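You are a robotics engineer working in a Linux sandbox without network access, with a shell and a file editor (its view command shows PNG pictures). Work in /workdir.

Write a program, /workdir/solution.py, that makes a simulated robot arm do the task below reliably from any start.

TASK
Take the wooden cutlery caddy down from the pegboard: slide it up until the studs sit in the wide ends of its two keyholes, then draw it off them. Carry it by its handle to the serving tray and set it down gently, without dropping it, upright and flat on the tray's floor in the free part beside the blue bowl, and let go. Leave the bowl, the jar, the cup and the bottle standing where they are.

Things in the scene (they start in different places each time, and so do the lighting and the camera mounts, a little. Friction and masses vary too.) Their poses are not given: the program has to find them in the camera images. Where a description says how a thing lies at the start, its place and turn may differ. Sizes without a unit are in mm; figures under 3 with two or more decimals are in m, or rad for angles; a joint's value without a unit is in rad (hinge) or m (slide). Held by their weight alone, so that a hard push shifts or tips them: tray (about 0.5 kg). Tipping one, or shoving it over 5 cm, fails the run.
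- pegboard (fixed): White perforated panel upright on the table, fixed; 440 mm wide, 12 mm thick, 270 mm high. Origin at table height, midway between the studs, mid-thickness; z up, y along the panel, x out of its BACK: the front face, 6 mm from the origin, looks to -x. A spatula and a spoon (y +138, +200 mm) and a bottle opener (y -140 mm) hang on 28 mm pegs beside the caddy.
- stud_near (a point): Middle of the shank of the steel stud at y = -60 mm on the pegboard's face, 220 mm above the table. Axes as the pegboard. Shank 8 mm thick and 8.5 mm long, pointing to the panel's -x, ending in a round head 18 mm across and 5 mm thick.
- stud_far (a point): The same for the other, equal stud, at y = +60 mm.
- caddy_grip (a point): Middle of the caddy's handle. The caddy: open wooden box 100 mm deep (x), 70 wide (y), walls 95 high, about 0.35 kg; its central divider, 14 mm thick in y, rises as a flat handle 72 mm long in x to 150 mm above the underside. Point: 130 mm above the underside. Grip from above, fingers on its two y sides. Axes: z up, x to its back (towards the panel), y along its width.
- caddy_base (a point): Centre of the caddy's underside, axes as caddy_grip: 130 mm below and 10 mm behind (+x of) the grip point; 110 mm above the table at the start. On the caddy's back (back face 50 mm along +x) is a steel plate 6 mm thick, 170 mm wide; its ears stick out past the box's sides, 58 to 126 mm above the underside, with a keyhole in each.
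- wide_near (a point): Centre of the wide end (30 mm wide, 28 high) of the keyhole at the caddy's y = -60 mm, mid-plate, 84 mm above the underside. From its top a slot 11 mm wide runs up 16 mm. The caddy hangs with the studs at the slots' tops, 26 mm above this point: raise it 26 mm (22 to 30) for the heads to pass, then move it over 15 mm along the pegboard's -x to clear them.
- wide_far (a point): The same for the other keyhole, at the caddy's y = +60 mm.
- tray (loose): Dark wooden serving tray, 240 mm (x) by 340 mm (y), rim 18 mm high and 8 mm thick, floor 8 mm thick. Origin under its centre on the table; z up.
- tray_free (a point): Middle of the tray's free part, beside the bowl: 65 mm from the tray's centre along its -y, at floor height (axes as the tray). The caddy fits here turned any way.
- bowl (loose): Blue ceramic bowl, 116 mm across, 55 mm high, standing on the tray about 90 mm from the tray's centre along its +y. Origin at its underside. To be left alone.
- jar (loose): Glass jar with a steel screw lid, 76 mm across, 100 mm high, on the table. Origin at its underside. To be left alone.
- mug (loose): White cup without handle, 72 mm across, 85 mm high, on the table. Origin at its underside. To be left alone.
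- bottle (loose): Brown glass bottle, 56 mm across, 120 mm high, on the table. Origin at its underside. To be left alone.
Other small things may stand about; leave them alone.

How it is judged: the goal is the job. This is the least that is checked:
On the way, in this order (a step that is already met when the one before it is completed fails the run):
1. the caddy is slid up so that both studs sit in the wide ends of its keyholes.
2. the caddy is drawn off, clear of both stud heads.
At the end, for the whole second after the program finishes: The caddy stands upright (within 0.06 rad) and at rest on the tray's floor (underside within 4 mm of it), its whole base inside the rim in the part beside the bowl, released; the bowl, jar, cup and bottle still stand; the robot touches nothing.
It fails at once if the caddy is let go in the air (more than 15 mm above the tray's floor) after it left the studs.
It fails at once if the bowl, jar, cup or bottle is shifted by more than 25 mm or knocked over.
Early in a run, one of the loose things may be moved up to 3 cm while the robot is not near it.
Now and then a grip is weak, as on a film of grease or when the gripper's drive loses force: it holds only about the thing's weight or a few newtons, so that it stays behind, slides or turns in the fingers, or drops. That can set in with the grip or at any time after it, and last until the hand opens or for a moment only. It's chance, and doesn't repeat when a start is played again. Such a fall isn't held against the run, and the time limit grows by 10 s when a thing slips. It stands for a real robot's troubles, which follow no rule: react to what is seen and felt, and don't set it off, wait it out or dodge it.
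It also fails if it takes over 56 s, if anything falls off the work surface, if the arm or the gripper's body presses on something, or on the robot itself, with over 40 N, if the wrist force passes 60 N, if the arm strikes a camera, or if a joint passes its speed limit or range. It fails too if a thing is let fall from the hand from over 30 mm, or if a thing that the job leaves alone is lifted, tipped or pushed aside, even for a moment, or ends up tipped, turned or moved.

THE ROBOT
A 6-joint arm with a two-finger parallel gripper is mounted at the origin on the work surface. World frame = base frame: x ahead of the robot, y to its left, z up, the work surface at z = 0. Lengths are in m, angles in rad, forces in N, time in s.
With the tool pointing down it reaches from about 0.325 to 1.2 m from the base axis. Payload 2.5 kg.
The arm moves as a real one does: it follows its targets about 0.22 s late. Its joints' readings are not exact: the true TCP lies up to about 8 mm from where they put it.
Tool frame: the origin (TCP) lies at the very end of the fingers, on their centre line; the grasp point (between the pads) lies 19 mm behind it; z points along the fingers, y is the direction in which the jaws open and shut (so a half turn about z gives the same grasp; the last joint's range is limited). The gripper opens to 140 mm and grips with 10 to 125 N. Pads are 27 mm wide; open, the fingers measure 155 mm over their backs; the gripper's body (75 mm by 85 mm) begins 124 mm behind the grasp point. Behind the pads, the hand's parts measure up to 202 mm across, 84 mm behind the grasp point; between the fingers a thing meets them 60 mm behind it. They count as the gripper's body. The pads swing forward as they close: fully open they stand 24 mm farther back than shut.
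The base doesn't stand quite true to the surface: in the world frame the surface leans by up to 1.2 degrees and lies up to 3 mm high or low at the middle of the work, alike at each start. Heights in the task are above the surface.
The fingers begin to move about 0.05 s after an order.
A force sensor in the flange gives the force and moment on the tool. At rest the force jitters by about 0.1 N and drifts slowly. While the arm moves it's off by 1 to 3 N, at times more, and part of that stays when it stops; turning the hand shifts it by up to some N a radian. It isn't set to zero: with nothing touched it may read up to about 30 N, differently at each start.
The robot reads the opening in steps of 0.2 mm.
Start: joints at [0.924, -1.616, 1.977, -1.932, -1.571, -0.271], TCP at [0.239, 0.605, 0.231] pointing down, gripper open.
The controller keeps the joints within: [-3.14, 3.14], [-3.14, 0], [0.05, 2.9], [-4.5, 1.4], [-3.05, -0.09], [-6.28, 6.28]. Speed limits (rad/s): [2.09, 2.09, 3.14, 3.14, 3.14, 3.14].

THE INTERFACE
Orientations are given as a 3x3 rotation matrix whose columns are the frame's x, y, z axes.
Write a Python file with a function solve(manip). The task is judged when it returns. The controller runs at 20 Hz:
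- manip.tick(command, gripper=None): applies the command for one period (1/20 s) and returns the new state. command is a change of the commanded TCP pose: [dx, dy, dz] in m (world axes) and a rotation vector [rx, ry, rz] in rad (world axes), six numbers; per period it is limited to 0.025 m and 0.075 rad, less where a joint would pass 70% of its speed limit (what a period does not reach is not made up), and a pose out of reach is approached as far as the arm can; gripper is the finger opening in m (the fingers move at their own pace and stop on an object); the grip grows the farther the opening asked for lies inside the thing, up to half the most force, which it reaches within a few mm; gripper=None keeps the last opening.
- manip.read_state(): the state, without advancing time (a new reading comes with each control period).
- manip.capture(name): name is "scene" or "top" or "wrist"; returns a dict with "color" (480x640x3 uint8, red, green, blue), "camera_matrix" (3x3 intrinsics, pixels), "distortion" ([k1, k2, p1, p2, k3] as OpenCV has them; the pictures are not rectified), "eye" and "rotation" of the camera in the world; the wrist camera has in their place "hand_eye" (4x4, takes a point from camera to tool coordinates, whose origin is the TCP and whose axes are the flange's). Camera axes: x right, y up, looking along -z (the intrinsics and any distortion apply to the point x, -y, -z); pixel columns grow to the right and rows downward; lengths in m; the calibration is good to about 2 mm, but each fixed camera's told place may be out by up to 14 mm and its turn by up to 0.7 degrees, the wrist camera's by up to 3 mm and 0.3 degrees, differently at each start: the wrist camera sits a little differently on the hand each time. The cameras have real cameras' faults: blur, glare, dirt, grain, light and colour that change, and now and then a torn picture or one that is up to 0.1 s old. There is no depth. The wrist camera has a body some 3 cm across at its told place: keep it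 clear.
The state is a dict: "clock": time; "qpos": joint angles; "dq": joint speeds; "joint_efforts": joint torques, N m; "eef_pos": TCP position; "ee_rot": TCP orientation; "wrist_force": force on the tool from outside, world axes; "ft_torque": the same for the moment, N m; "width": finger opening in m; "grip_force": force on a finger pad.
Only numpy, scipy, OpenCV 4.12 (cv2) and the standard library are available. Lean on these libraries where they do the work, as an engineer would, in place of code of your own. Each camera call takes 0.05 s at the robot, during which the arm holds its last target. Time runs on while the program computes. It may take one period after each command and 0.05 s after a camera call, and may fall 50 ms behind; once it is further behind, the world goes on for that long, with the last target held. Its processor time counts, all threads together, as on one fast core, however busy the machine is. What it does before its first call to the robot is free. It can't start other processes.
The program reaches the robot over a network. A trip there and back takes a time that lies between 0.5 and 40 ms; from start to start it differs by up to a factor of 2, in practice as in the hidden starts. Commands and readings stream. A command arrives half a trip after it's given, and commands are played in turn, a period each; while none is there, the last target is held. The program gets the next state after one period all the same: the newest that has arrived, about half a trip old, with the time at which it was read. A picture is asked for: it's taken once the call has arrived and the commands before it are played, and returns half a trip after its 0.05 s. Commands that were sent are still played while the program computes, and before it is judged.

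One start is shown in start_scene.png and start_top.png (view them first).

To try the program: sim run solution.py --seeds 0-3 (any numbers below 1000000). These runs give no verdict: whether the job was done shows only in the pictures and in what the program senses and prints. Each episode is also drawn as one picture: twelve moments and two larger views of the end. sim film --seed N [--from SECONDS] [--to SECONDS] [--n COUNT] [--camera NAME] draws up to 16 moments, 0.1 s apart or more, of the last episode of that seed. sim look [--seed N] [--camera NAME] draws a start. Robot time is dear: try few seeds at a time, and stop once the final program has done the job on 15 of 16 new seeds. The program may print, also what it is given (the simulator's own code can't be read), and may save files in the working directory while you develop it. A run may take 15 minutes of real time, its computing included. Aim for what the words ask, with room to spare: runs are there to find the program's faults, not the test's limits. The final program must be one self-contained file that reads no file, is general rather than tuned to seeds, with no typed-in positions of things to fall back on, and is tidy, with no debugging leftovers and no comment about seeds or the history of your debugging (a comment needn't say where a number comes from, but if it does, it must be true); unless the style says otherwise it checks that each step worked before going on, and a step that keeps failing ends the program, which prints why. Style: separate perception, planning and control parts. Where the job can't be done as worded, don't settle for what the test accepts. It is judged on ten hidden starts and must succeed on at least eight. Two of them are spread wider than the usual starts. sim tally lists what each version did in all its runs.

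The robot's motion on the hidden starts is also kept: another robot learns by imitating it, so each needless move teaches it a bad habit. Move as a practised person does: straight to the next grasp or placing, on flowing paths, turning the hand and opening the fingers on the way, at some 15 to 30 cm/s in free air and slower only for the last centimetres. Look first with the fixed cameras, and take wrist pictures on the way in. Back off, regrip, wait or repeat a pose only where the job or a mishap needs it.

View /workdir/start_scene.png

View /workdir/start_top.png

```bash
cd /workdir; ls -la; sim --help; sim run --help; sim look --help; sim film --help; nproc; python3 -c "import cv2,scipy,numpy;print(cv2.__version__,scipy.__version__,numpy.__version__)"
```

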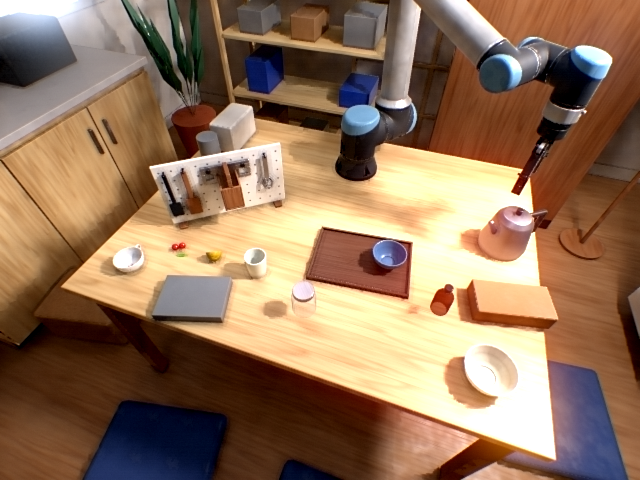

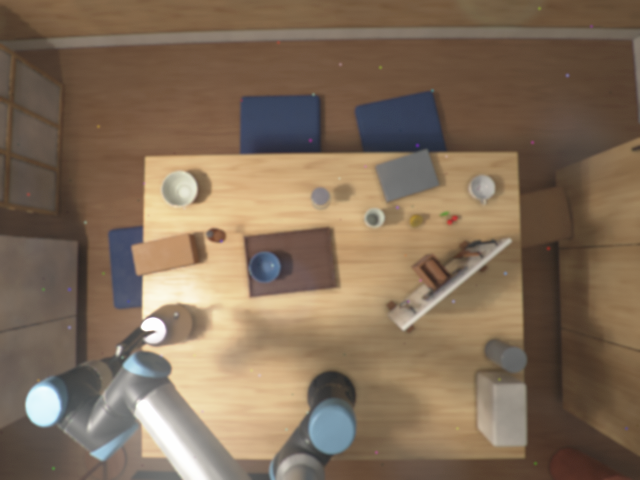

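```text
total 740
drwxr-xr-x  3 agent agent   4096 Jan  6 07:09 .
drwxr-xr-x 23 root  root    4096 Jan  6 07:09 ..
drwxr-xr-x  2 agent agent   4096 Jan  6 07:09 pics
-rw-r--r--  1 agent agent 425099 Jan  1  1970 start_scene.png
-rw-r--r--  1 agent agent 319058 Jan  1  1970 start_top.png
usage: sim [-h] {run,look,film,tally} ...

positional arguments:
  {run,look,film,tally}

options:
  -h, --help            show this help message and exit
usage: sim run [-h] [--seeds SEEDS] [--film] program

positional arguments:
  program

options:
  -h, --help     show this help message and exit
  --seeds SEEDS
  --film
usage: sim look [-h] [--seed SEED] [--camera CAMERA]

options:
  -h, --help       show this help message and exit
  --seed SEED
  --camera CAMERA
usage: sim film [-h] [--seed SEED] [--from START] [--to STOP] [--n N]
                [--camera CAMERA]

options:
  -h, --help       show this help message and exit
  --seed SEED
  --from START
  --to STOP
  --n N
  --camera CAMERA
4
4.12.0 1.16.1 2.3.5
```

```bash
cd /workdir; for s in 1 2 3; do sim look --seed $s; done; sim look --seed 1 --camera wrist; ls -la pics; sim tally
```

```text
picture: /workdir/pics/look_1.png
picture: /workdir/pics/look_2.png
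picture: /workdir/pics/look_3.png
picture: /workdir/pics/look_4.png
total 1604
drwxr-xr-x 2 agent agent   4096 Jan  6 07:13 .
drwxr-xr-x 3 agent agent   4096 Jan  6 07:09 ..
-rw-r--r-- 1 agent agent 411089 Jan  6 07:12 look_1.png
-rw-r--r-- 1 agent agent 400304 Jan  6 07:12 look_2.png
-rw-r--r-- 1 agent agent 399970 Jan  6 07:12 look_3.png
-rw-r--r-- 1 agent agent 416487 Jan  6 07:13 look_4.png
no runs yet
```

View /workdir/pics/look_1.png

View /workdir/pics/look_2.png

View /workdir/pics/look_3.png

View /workdir/pics/look_4.png

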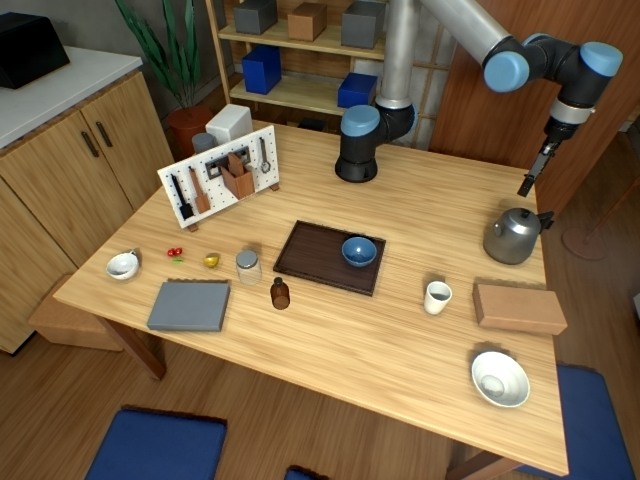

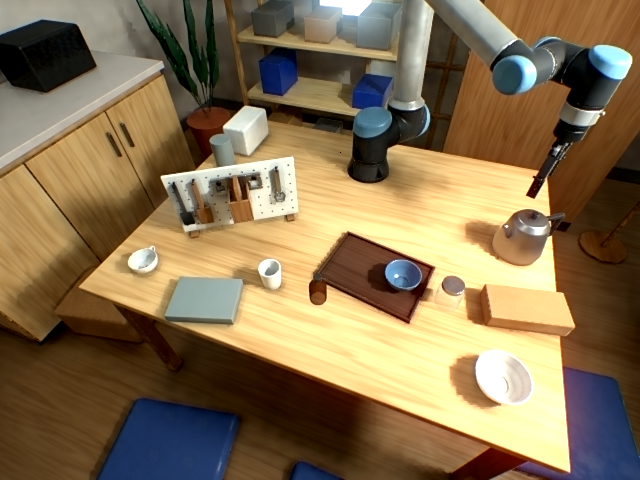

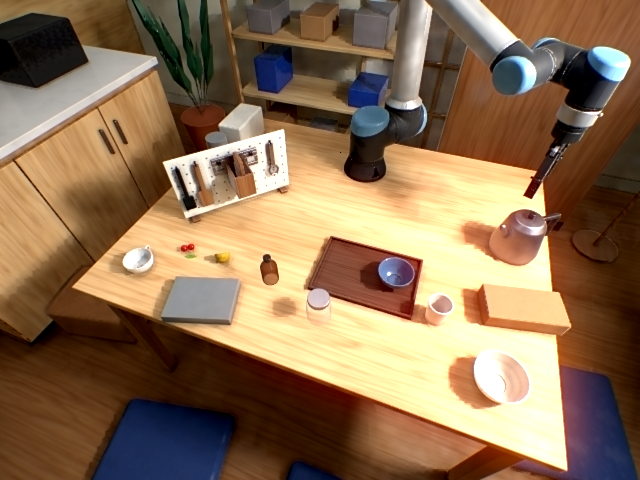

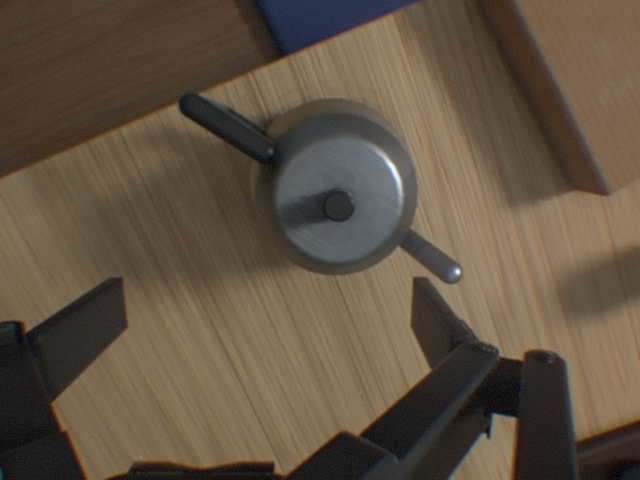

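```bash
cd /workdir; mkdir -p data; cat > grab.py <<'E'
import pickle,time,os,glob
import numpy as np
def solve(manip):
    d={'state':manip.read_state()}
    for n in ('scene','top','wrist'):
        d[n]=manip.capture(n)
    k=len(glob.glob('/workdir/data/s_*.pkl'))
    name='/workdir/data/s_%d.pkl'%(int(time.time()*1000)%10**9)
    pickle.dump(d,open(name,'wb'))
    print(name)
    np.set_printoptions(precision=4,suppress=True)
    print(d['state'])
    for n in ('scene','top','wrist'):
        print(n,{k:v for k,v in d[n].items() if k!='color'})
E
time sim run grab.py --seeds 0-1; ls data
```

```text
seed 0: ran (1.5 s)
  peaks (forces smoothed over 0.04 s; joint_speed as a share of its limit): {'wrist_N': 0.03, 'joint_speed': 0.0}
  printed:
    /workdir/data/s_219611493.pkl
    {'clock': 0.0, 'qpos': array([ 0.924 , -1.6163,  1.9774, -1.9319, -1.5708, -0.271 ]), 'dq': array([ 0.0007, -0.0001, -0.0014, -0.0003, -0.001 , -0.0005]), 'joint_efforts': array([ -0.6091, -38.992 , -44.8433,  -4.3094,  -0.0143,   0.0134]), 'eef_pos': array([0.2386, 0.6046, 0.2312]), 'ee_rot': array([[ 0.367 ,  0.9302, -0.    ],
           [ 0.9302, -0.367 , -0.    ],
           [-0.    , -0.    , -1.    ]]), 'wrist_force': array([  7.8385,  15.0612, -25.2272]), 'ft_torque': array([ 0.3746, -0.4667, -0.1616]), 'grip_force': 0.0, 'width': 0.13994399999999999}
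    scene {'camera_matrix': array([[348.6667,   0.    , 319.8333],
           [  0.    , 348.6667, 239.8333],
           [  0.    ,   0.    ,   1.    ]]), 'distortion': array([0., 0., 0., 0., 0.]), 'eye': array([1.2675, 0.2765, 0.9729]), 'rotation': array([[-0.3533, -0.693 ,  0.6284],
           [ 0.9355, -0.2661,  0.2325],
           [ 0.0061,  0.67  ,  0.7424]])}
    top {'camera_matrix': array([[334.2857,   0.    , 321.5   ],
           [  0.    , 334.2857, 245.5   ],
           [  0.    ,   0.    ,   1.    ]]), 'distortion': array([-0.0298,  0.    ,  0.    ,  0.    ,  0.    ]), 'eye': array([0.5314, 0.0193, 1.2964]), 'rotation': array([[-0.013 ,  0.9983, -0.0574],
           [-0.9998, -0.0122,  0.0141],
           [ 0.0134,  0.0576,  0.9983]])}
    wrist {'camera_matrix': array([[432.4,   0. , 320.5],
           [  0. , 432.2, 239.9],
           [  0. ,   0. ,   1. ]]), 'distortion': array([-0.028 ,  0.0185,  0.    ,  0.    ,  0.    ]), 'hand_eye': array([[-0.0002,  0.9728,  0.2315,  0.0773],
           [ 1.    , -0.    ,  0.0008,  0.0239],
           [ 0.0008,  0.2315, -0.9728, -0.2239],
           [ 0.    ,  0.    ,  0.    ,  1.    ]])}
seed 1: ran (1.51 s)
  peaks (forces smoothed over 0.04 s; joint_speed as a share of its limit): {'wrist_N': 0.03, 'joint_speed': 0.0}
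  printed:
    /workdir/data/s_219607918.pkl
    {'clock': 0.0, 'qpos': array([ 0.924 , -1.6163,  1.9774, -1.9319, -1.5708, -0.271 ]), 'dq': array([-0.0001,  0.0005, -0.0012,  0.0002,  0.0013,  0.0006]), 'joint_efforts': array([ -0.6018, -39.0361, -44.8266,  -4.3044,   0.0228,   0.0312]), 'eef_pos': array([0.2386, 0.6047, 0.2312]), 'ee_rot': array([[ 0.367 ,  0.9302,  0.    ],
           [ 0.9302, -0.367 ,  0.    ],
           [ 0.    , -0.    , -1.    ]]), 'wrist_force': array([  2.2417, -14.3614,  -6.5053]), 'ft_torque': array([-0.1553,  0.0587, -0.1739]), 'grip_force': 0.0, 'width': 0.13994399999999999}
    scene {'camera_matrix': array([[348.6667,   0.    , 319.8333],
           [  0.    , 348.6667, 239.8333],
           [  0.    ,   0.    ,   1.    ]]), 'distortion': array([0., 0., 0., 0., 0.]), 'eye': array([1.2733, 0.2569, 0.927 ]), 'rotation': array([[-0.3192, -0.6977,  0.6414],
           [ 0.9477, -0.2364,  0.2144],
           [ 0.002 ,  0.6763,  0.7366]])}
    top {'camera_matrix': array([[334.2857,   0.    , 321.5   ],
           [  0.    , 334.2857, 245.5   ],
           [  0.    ,   0.    ,   1.    ]]), 'distortion': array([-0.0298,  0.    ,  0.    ,  0.    ,  0.    ]), 'eye': array([0.5041, 0.0331, 1.3112]), 'rotation': array([[-0.0199,  0.9975, -0.068 ],
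           [-0.9998, -0.0195,  0.0057],
           [ 0.0044,  0.0681,  0.9977]])}
    wrist {'camera_matrix': array([[432.4,   0. , 320.5],
           [  0. , 432.2, 239.9],
           [  0. ,   0. ,   1. ]]), 'distortion': array([-0.028 ,  0.0185,  0.    ,  0.    ,  0.    ]), 'hand_eye': array([[-0.0002,  0.9728,  0.2315,  0.0773],
           [ 1.    , -0.    ,  0.0008,  0.0239],
           [ 0.0008,  0.2315, -0.9728, -0.2239],
           [ 0.    ,  0.    ,  0.    ,  1.    ]])}
2 run
s_219607918.pkl
s_219611493.pkl

real	0m12.930s
user	0m0.039s
sys	0m0.004s
```

```bash
cd /workdir; mv data/s_219611493.pkl data/start_0.pkl; mv data/s_219607918.pkl data/start_1.pkl
cat > grab.py <<'E'
import pickle,time,os
def solve(manip):
    d={'state':manip.read_state()}
    for n in ('scene','top','wrist'):
        d[n]=manip.capture(n)
    name='/workdir/data/s_%d.pkl'%(int(d['scene']['eye'][0]*1e9)%10**8)
    pickle.dump(d,open(name,'wb'))
    print(name)
E
cat > ren.py <<'E'
import sys,re,os
pre=sys.argv[1]; seed=None
for l in sys.stdin:
    print(l,end='')
    m=re.match(r'seed (\d+):',l)
    if m: seed=m.group(1)
    m=re.search(r'(/workdir/data/s_\d+\.pkl)',l)
    if m and os.path.exists(m.group(1)): os.rename(m.group(1),'/workdir/data/%s_%s.pkl'%(pre,seed))
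E
sim run grab.py --seeds 2-15 | python3 ren.py start | grep seed; ls data
cat > mont.py <<'E'
import pickle,cv2,numpy as np
for cam,(x0,y0,x1,y1) in (('scene',(110,90,510,350)),('top',(160,130,560,390))):
    ims=[pickle.load(open(f'data/start_{i}.pkl','rb'))[cam]['color'][y0:y1,x0:x1,::-1] for i in range(16)]
    cv2.imwrite(f'pics/m_{cam}.png',np.vstack([np.hstack(ims[i*4:i*4+4]) for i in range(4)]))
E
python3 mont.py
```

View /workdir/pics/m_scene.png

View /workdir/pics/m_top.png

```text
seed 2: ran (1.52 s)
seed 3: ran (1.51 s)
seed 4: ran (1.53 s)
seed 5: ran (1.5 s)
seed 6: ran (1.5 s)
seed 7: ran (1.51 s)
seed 8: ran (1.49 s)
seed 9: ran (1.52 s)
seed 10: ran (1.5 s)
seed 11: ran (1.53 s)
seed 12: ran (1.52 s)
seed 13: ran (1.53 s)
seed 14: ran (1.52 s)
seed 15: ran (1.52 s)
start_0.pkl
start_1.pkl
start_10.pkl
start_11.pkl
start_12.pkl
start_13.pkl
start_14.pkl
start_15.pkl
start_2.pkl
start_3.pkl
start_4.pkl
start_5.pkl
start_6.pkl
start_7.pkl
start_8.pkl
start_9.pkl
```

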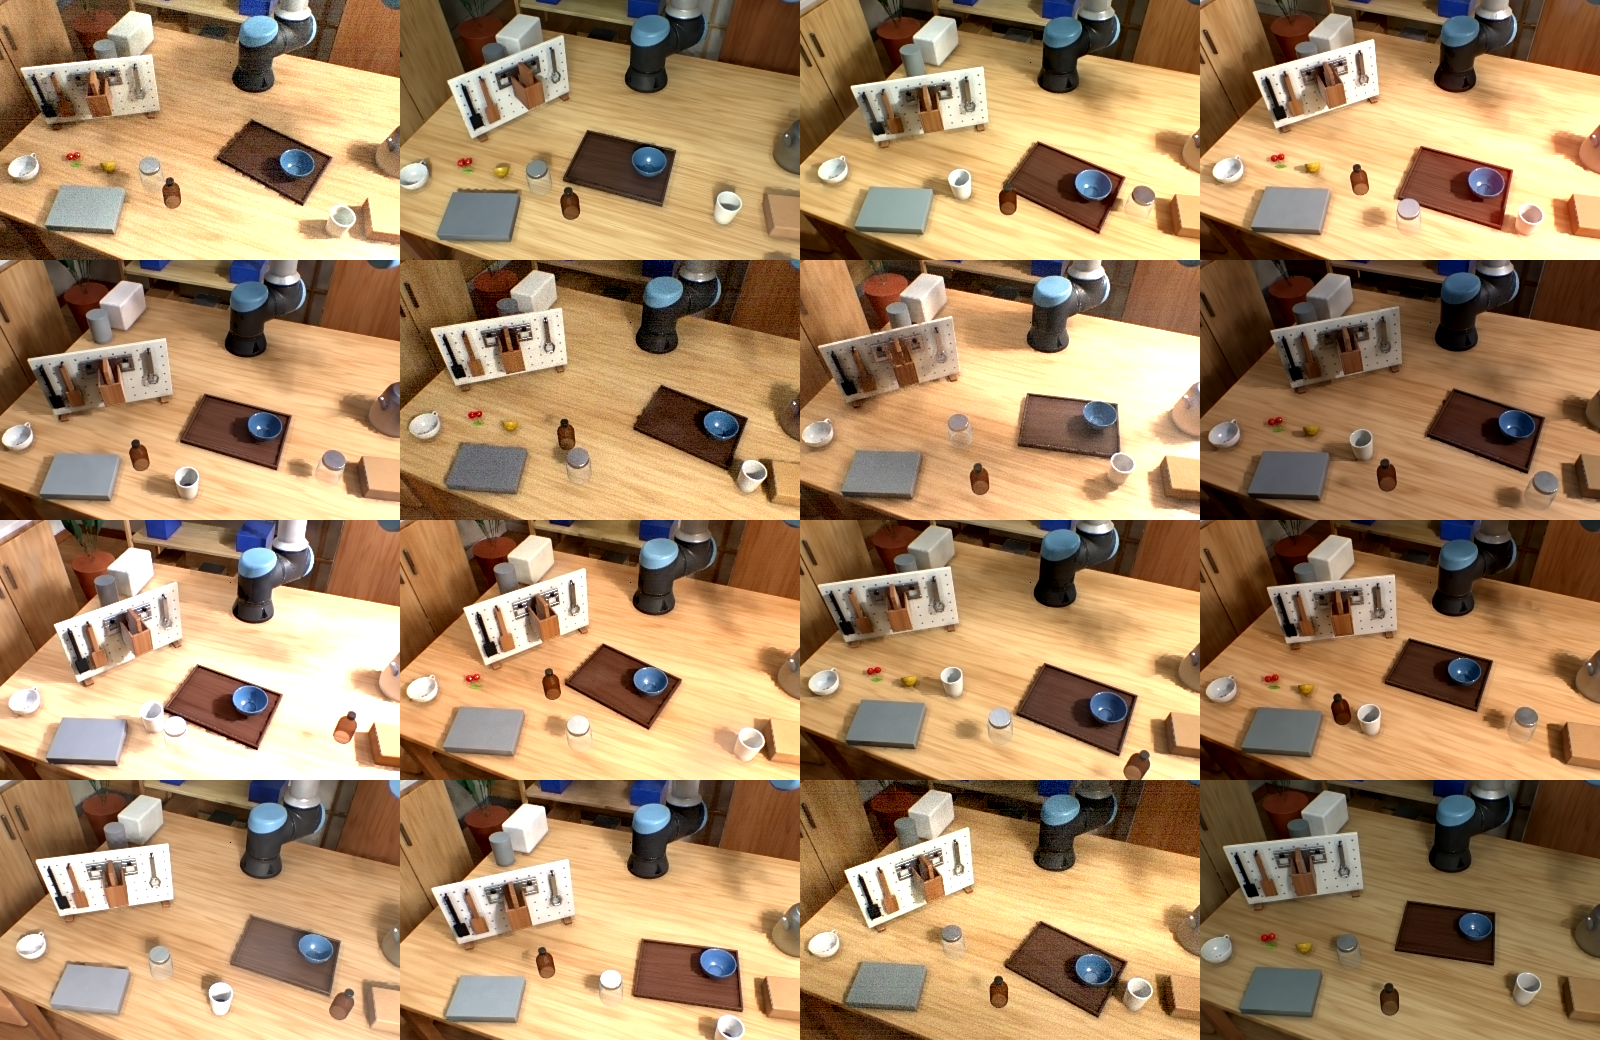

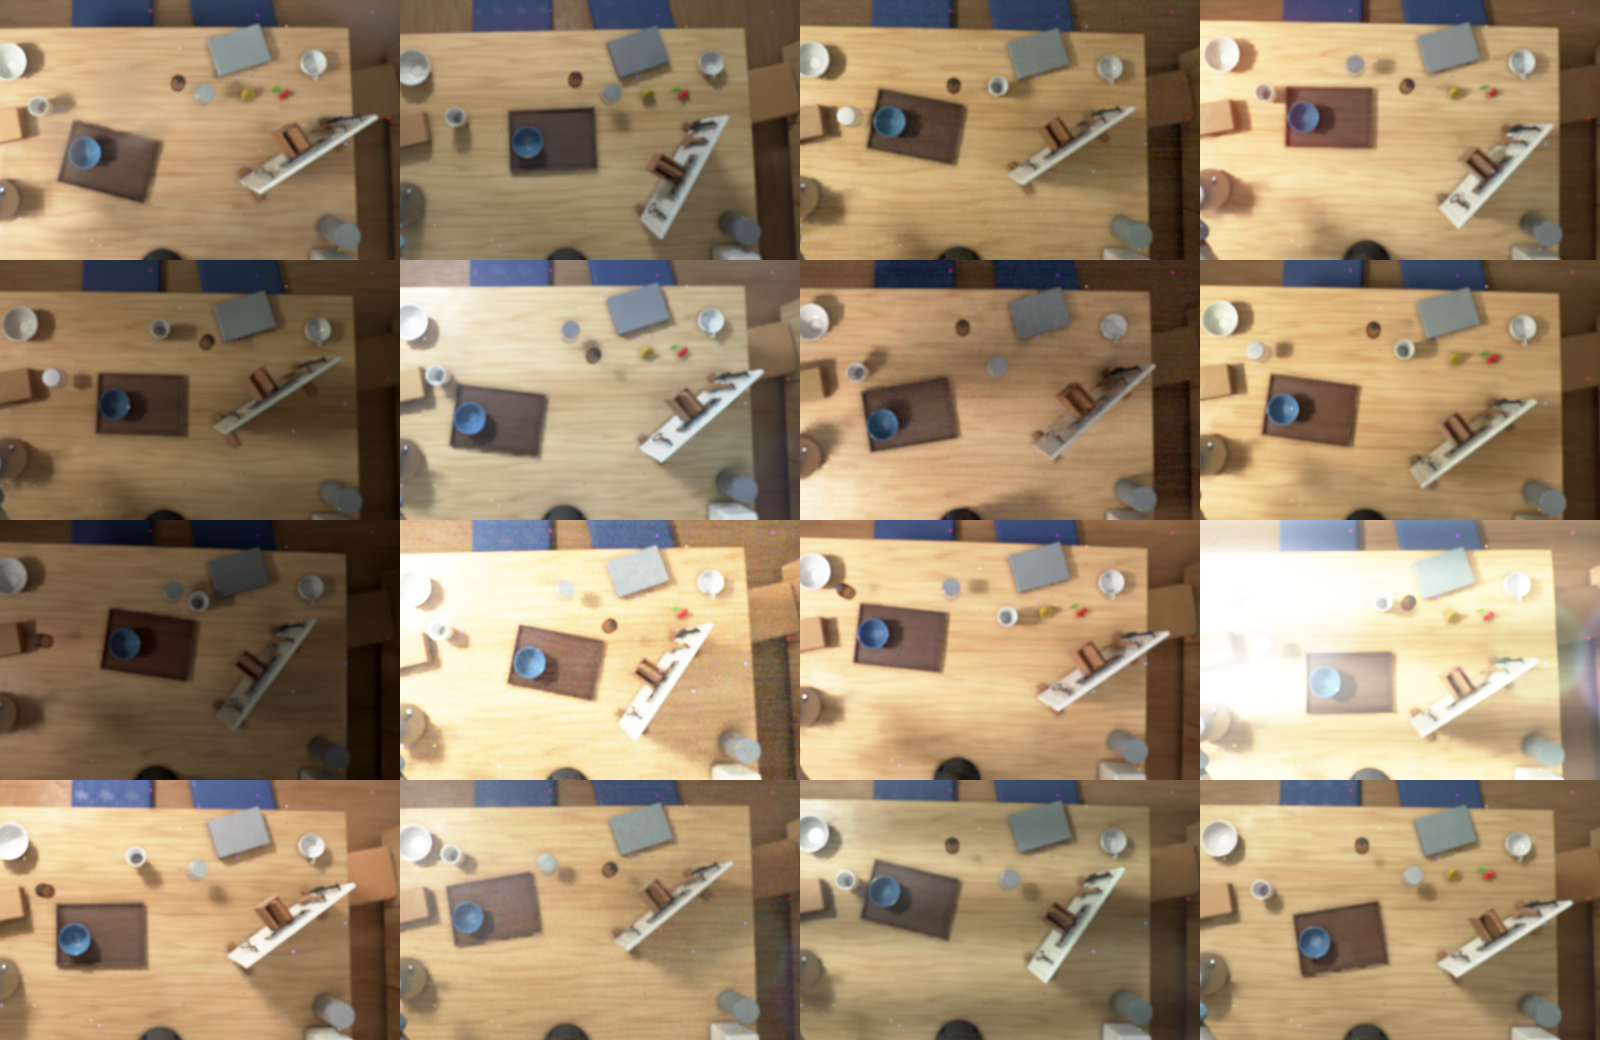

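```bash
cd /workdir; cat > z.py <<'E'
import pickle,cv2,numpy as np
o=[]
for i,(x,y) in ((1,(150,115)),(12,(135,140))):
    im=pickle.load(open(f'data/start_{i}.pkl','rb'))['scene']['color'][y:y+120,x:x+160,::-1]
    o.append(cv2.resize(im,None,fx=5,fy=5,interpolation=cv2.INTER_CUBIC))
p=[]
for i,(x,y) in ((1,(380,240)),(12,(370,220))):
    im=pickle.load(open(f'data/start_{i}.pkl','rb'))['top']['color'][y:y+120,x:x+160,::-1]
    p.append(cv2.resize(im,None,fx=5,fy=5,interpolation=cv2.INTER_CUBIC))
cv2.imwrite('pics/z.png',np.vstack([np.hstack(o),np.hstack(p)]))
E
python3 z.py
```

View /workdir/pics/z.png

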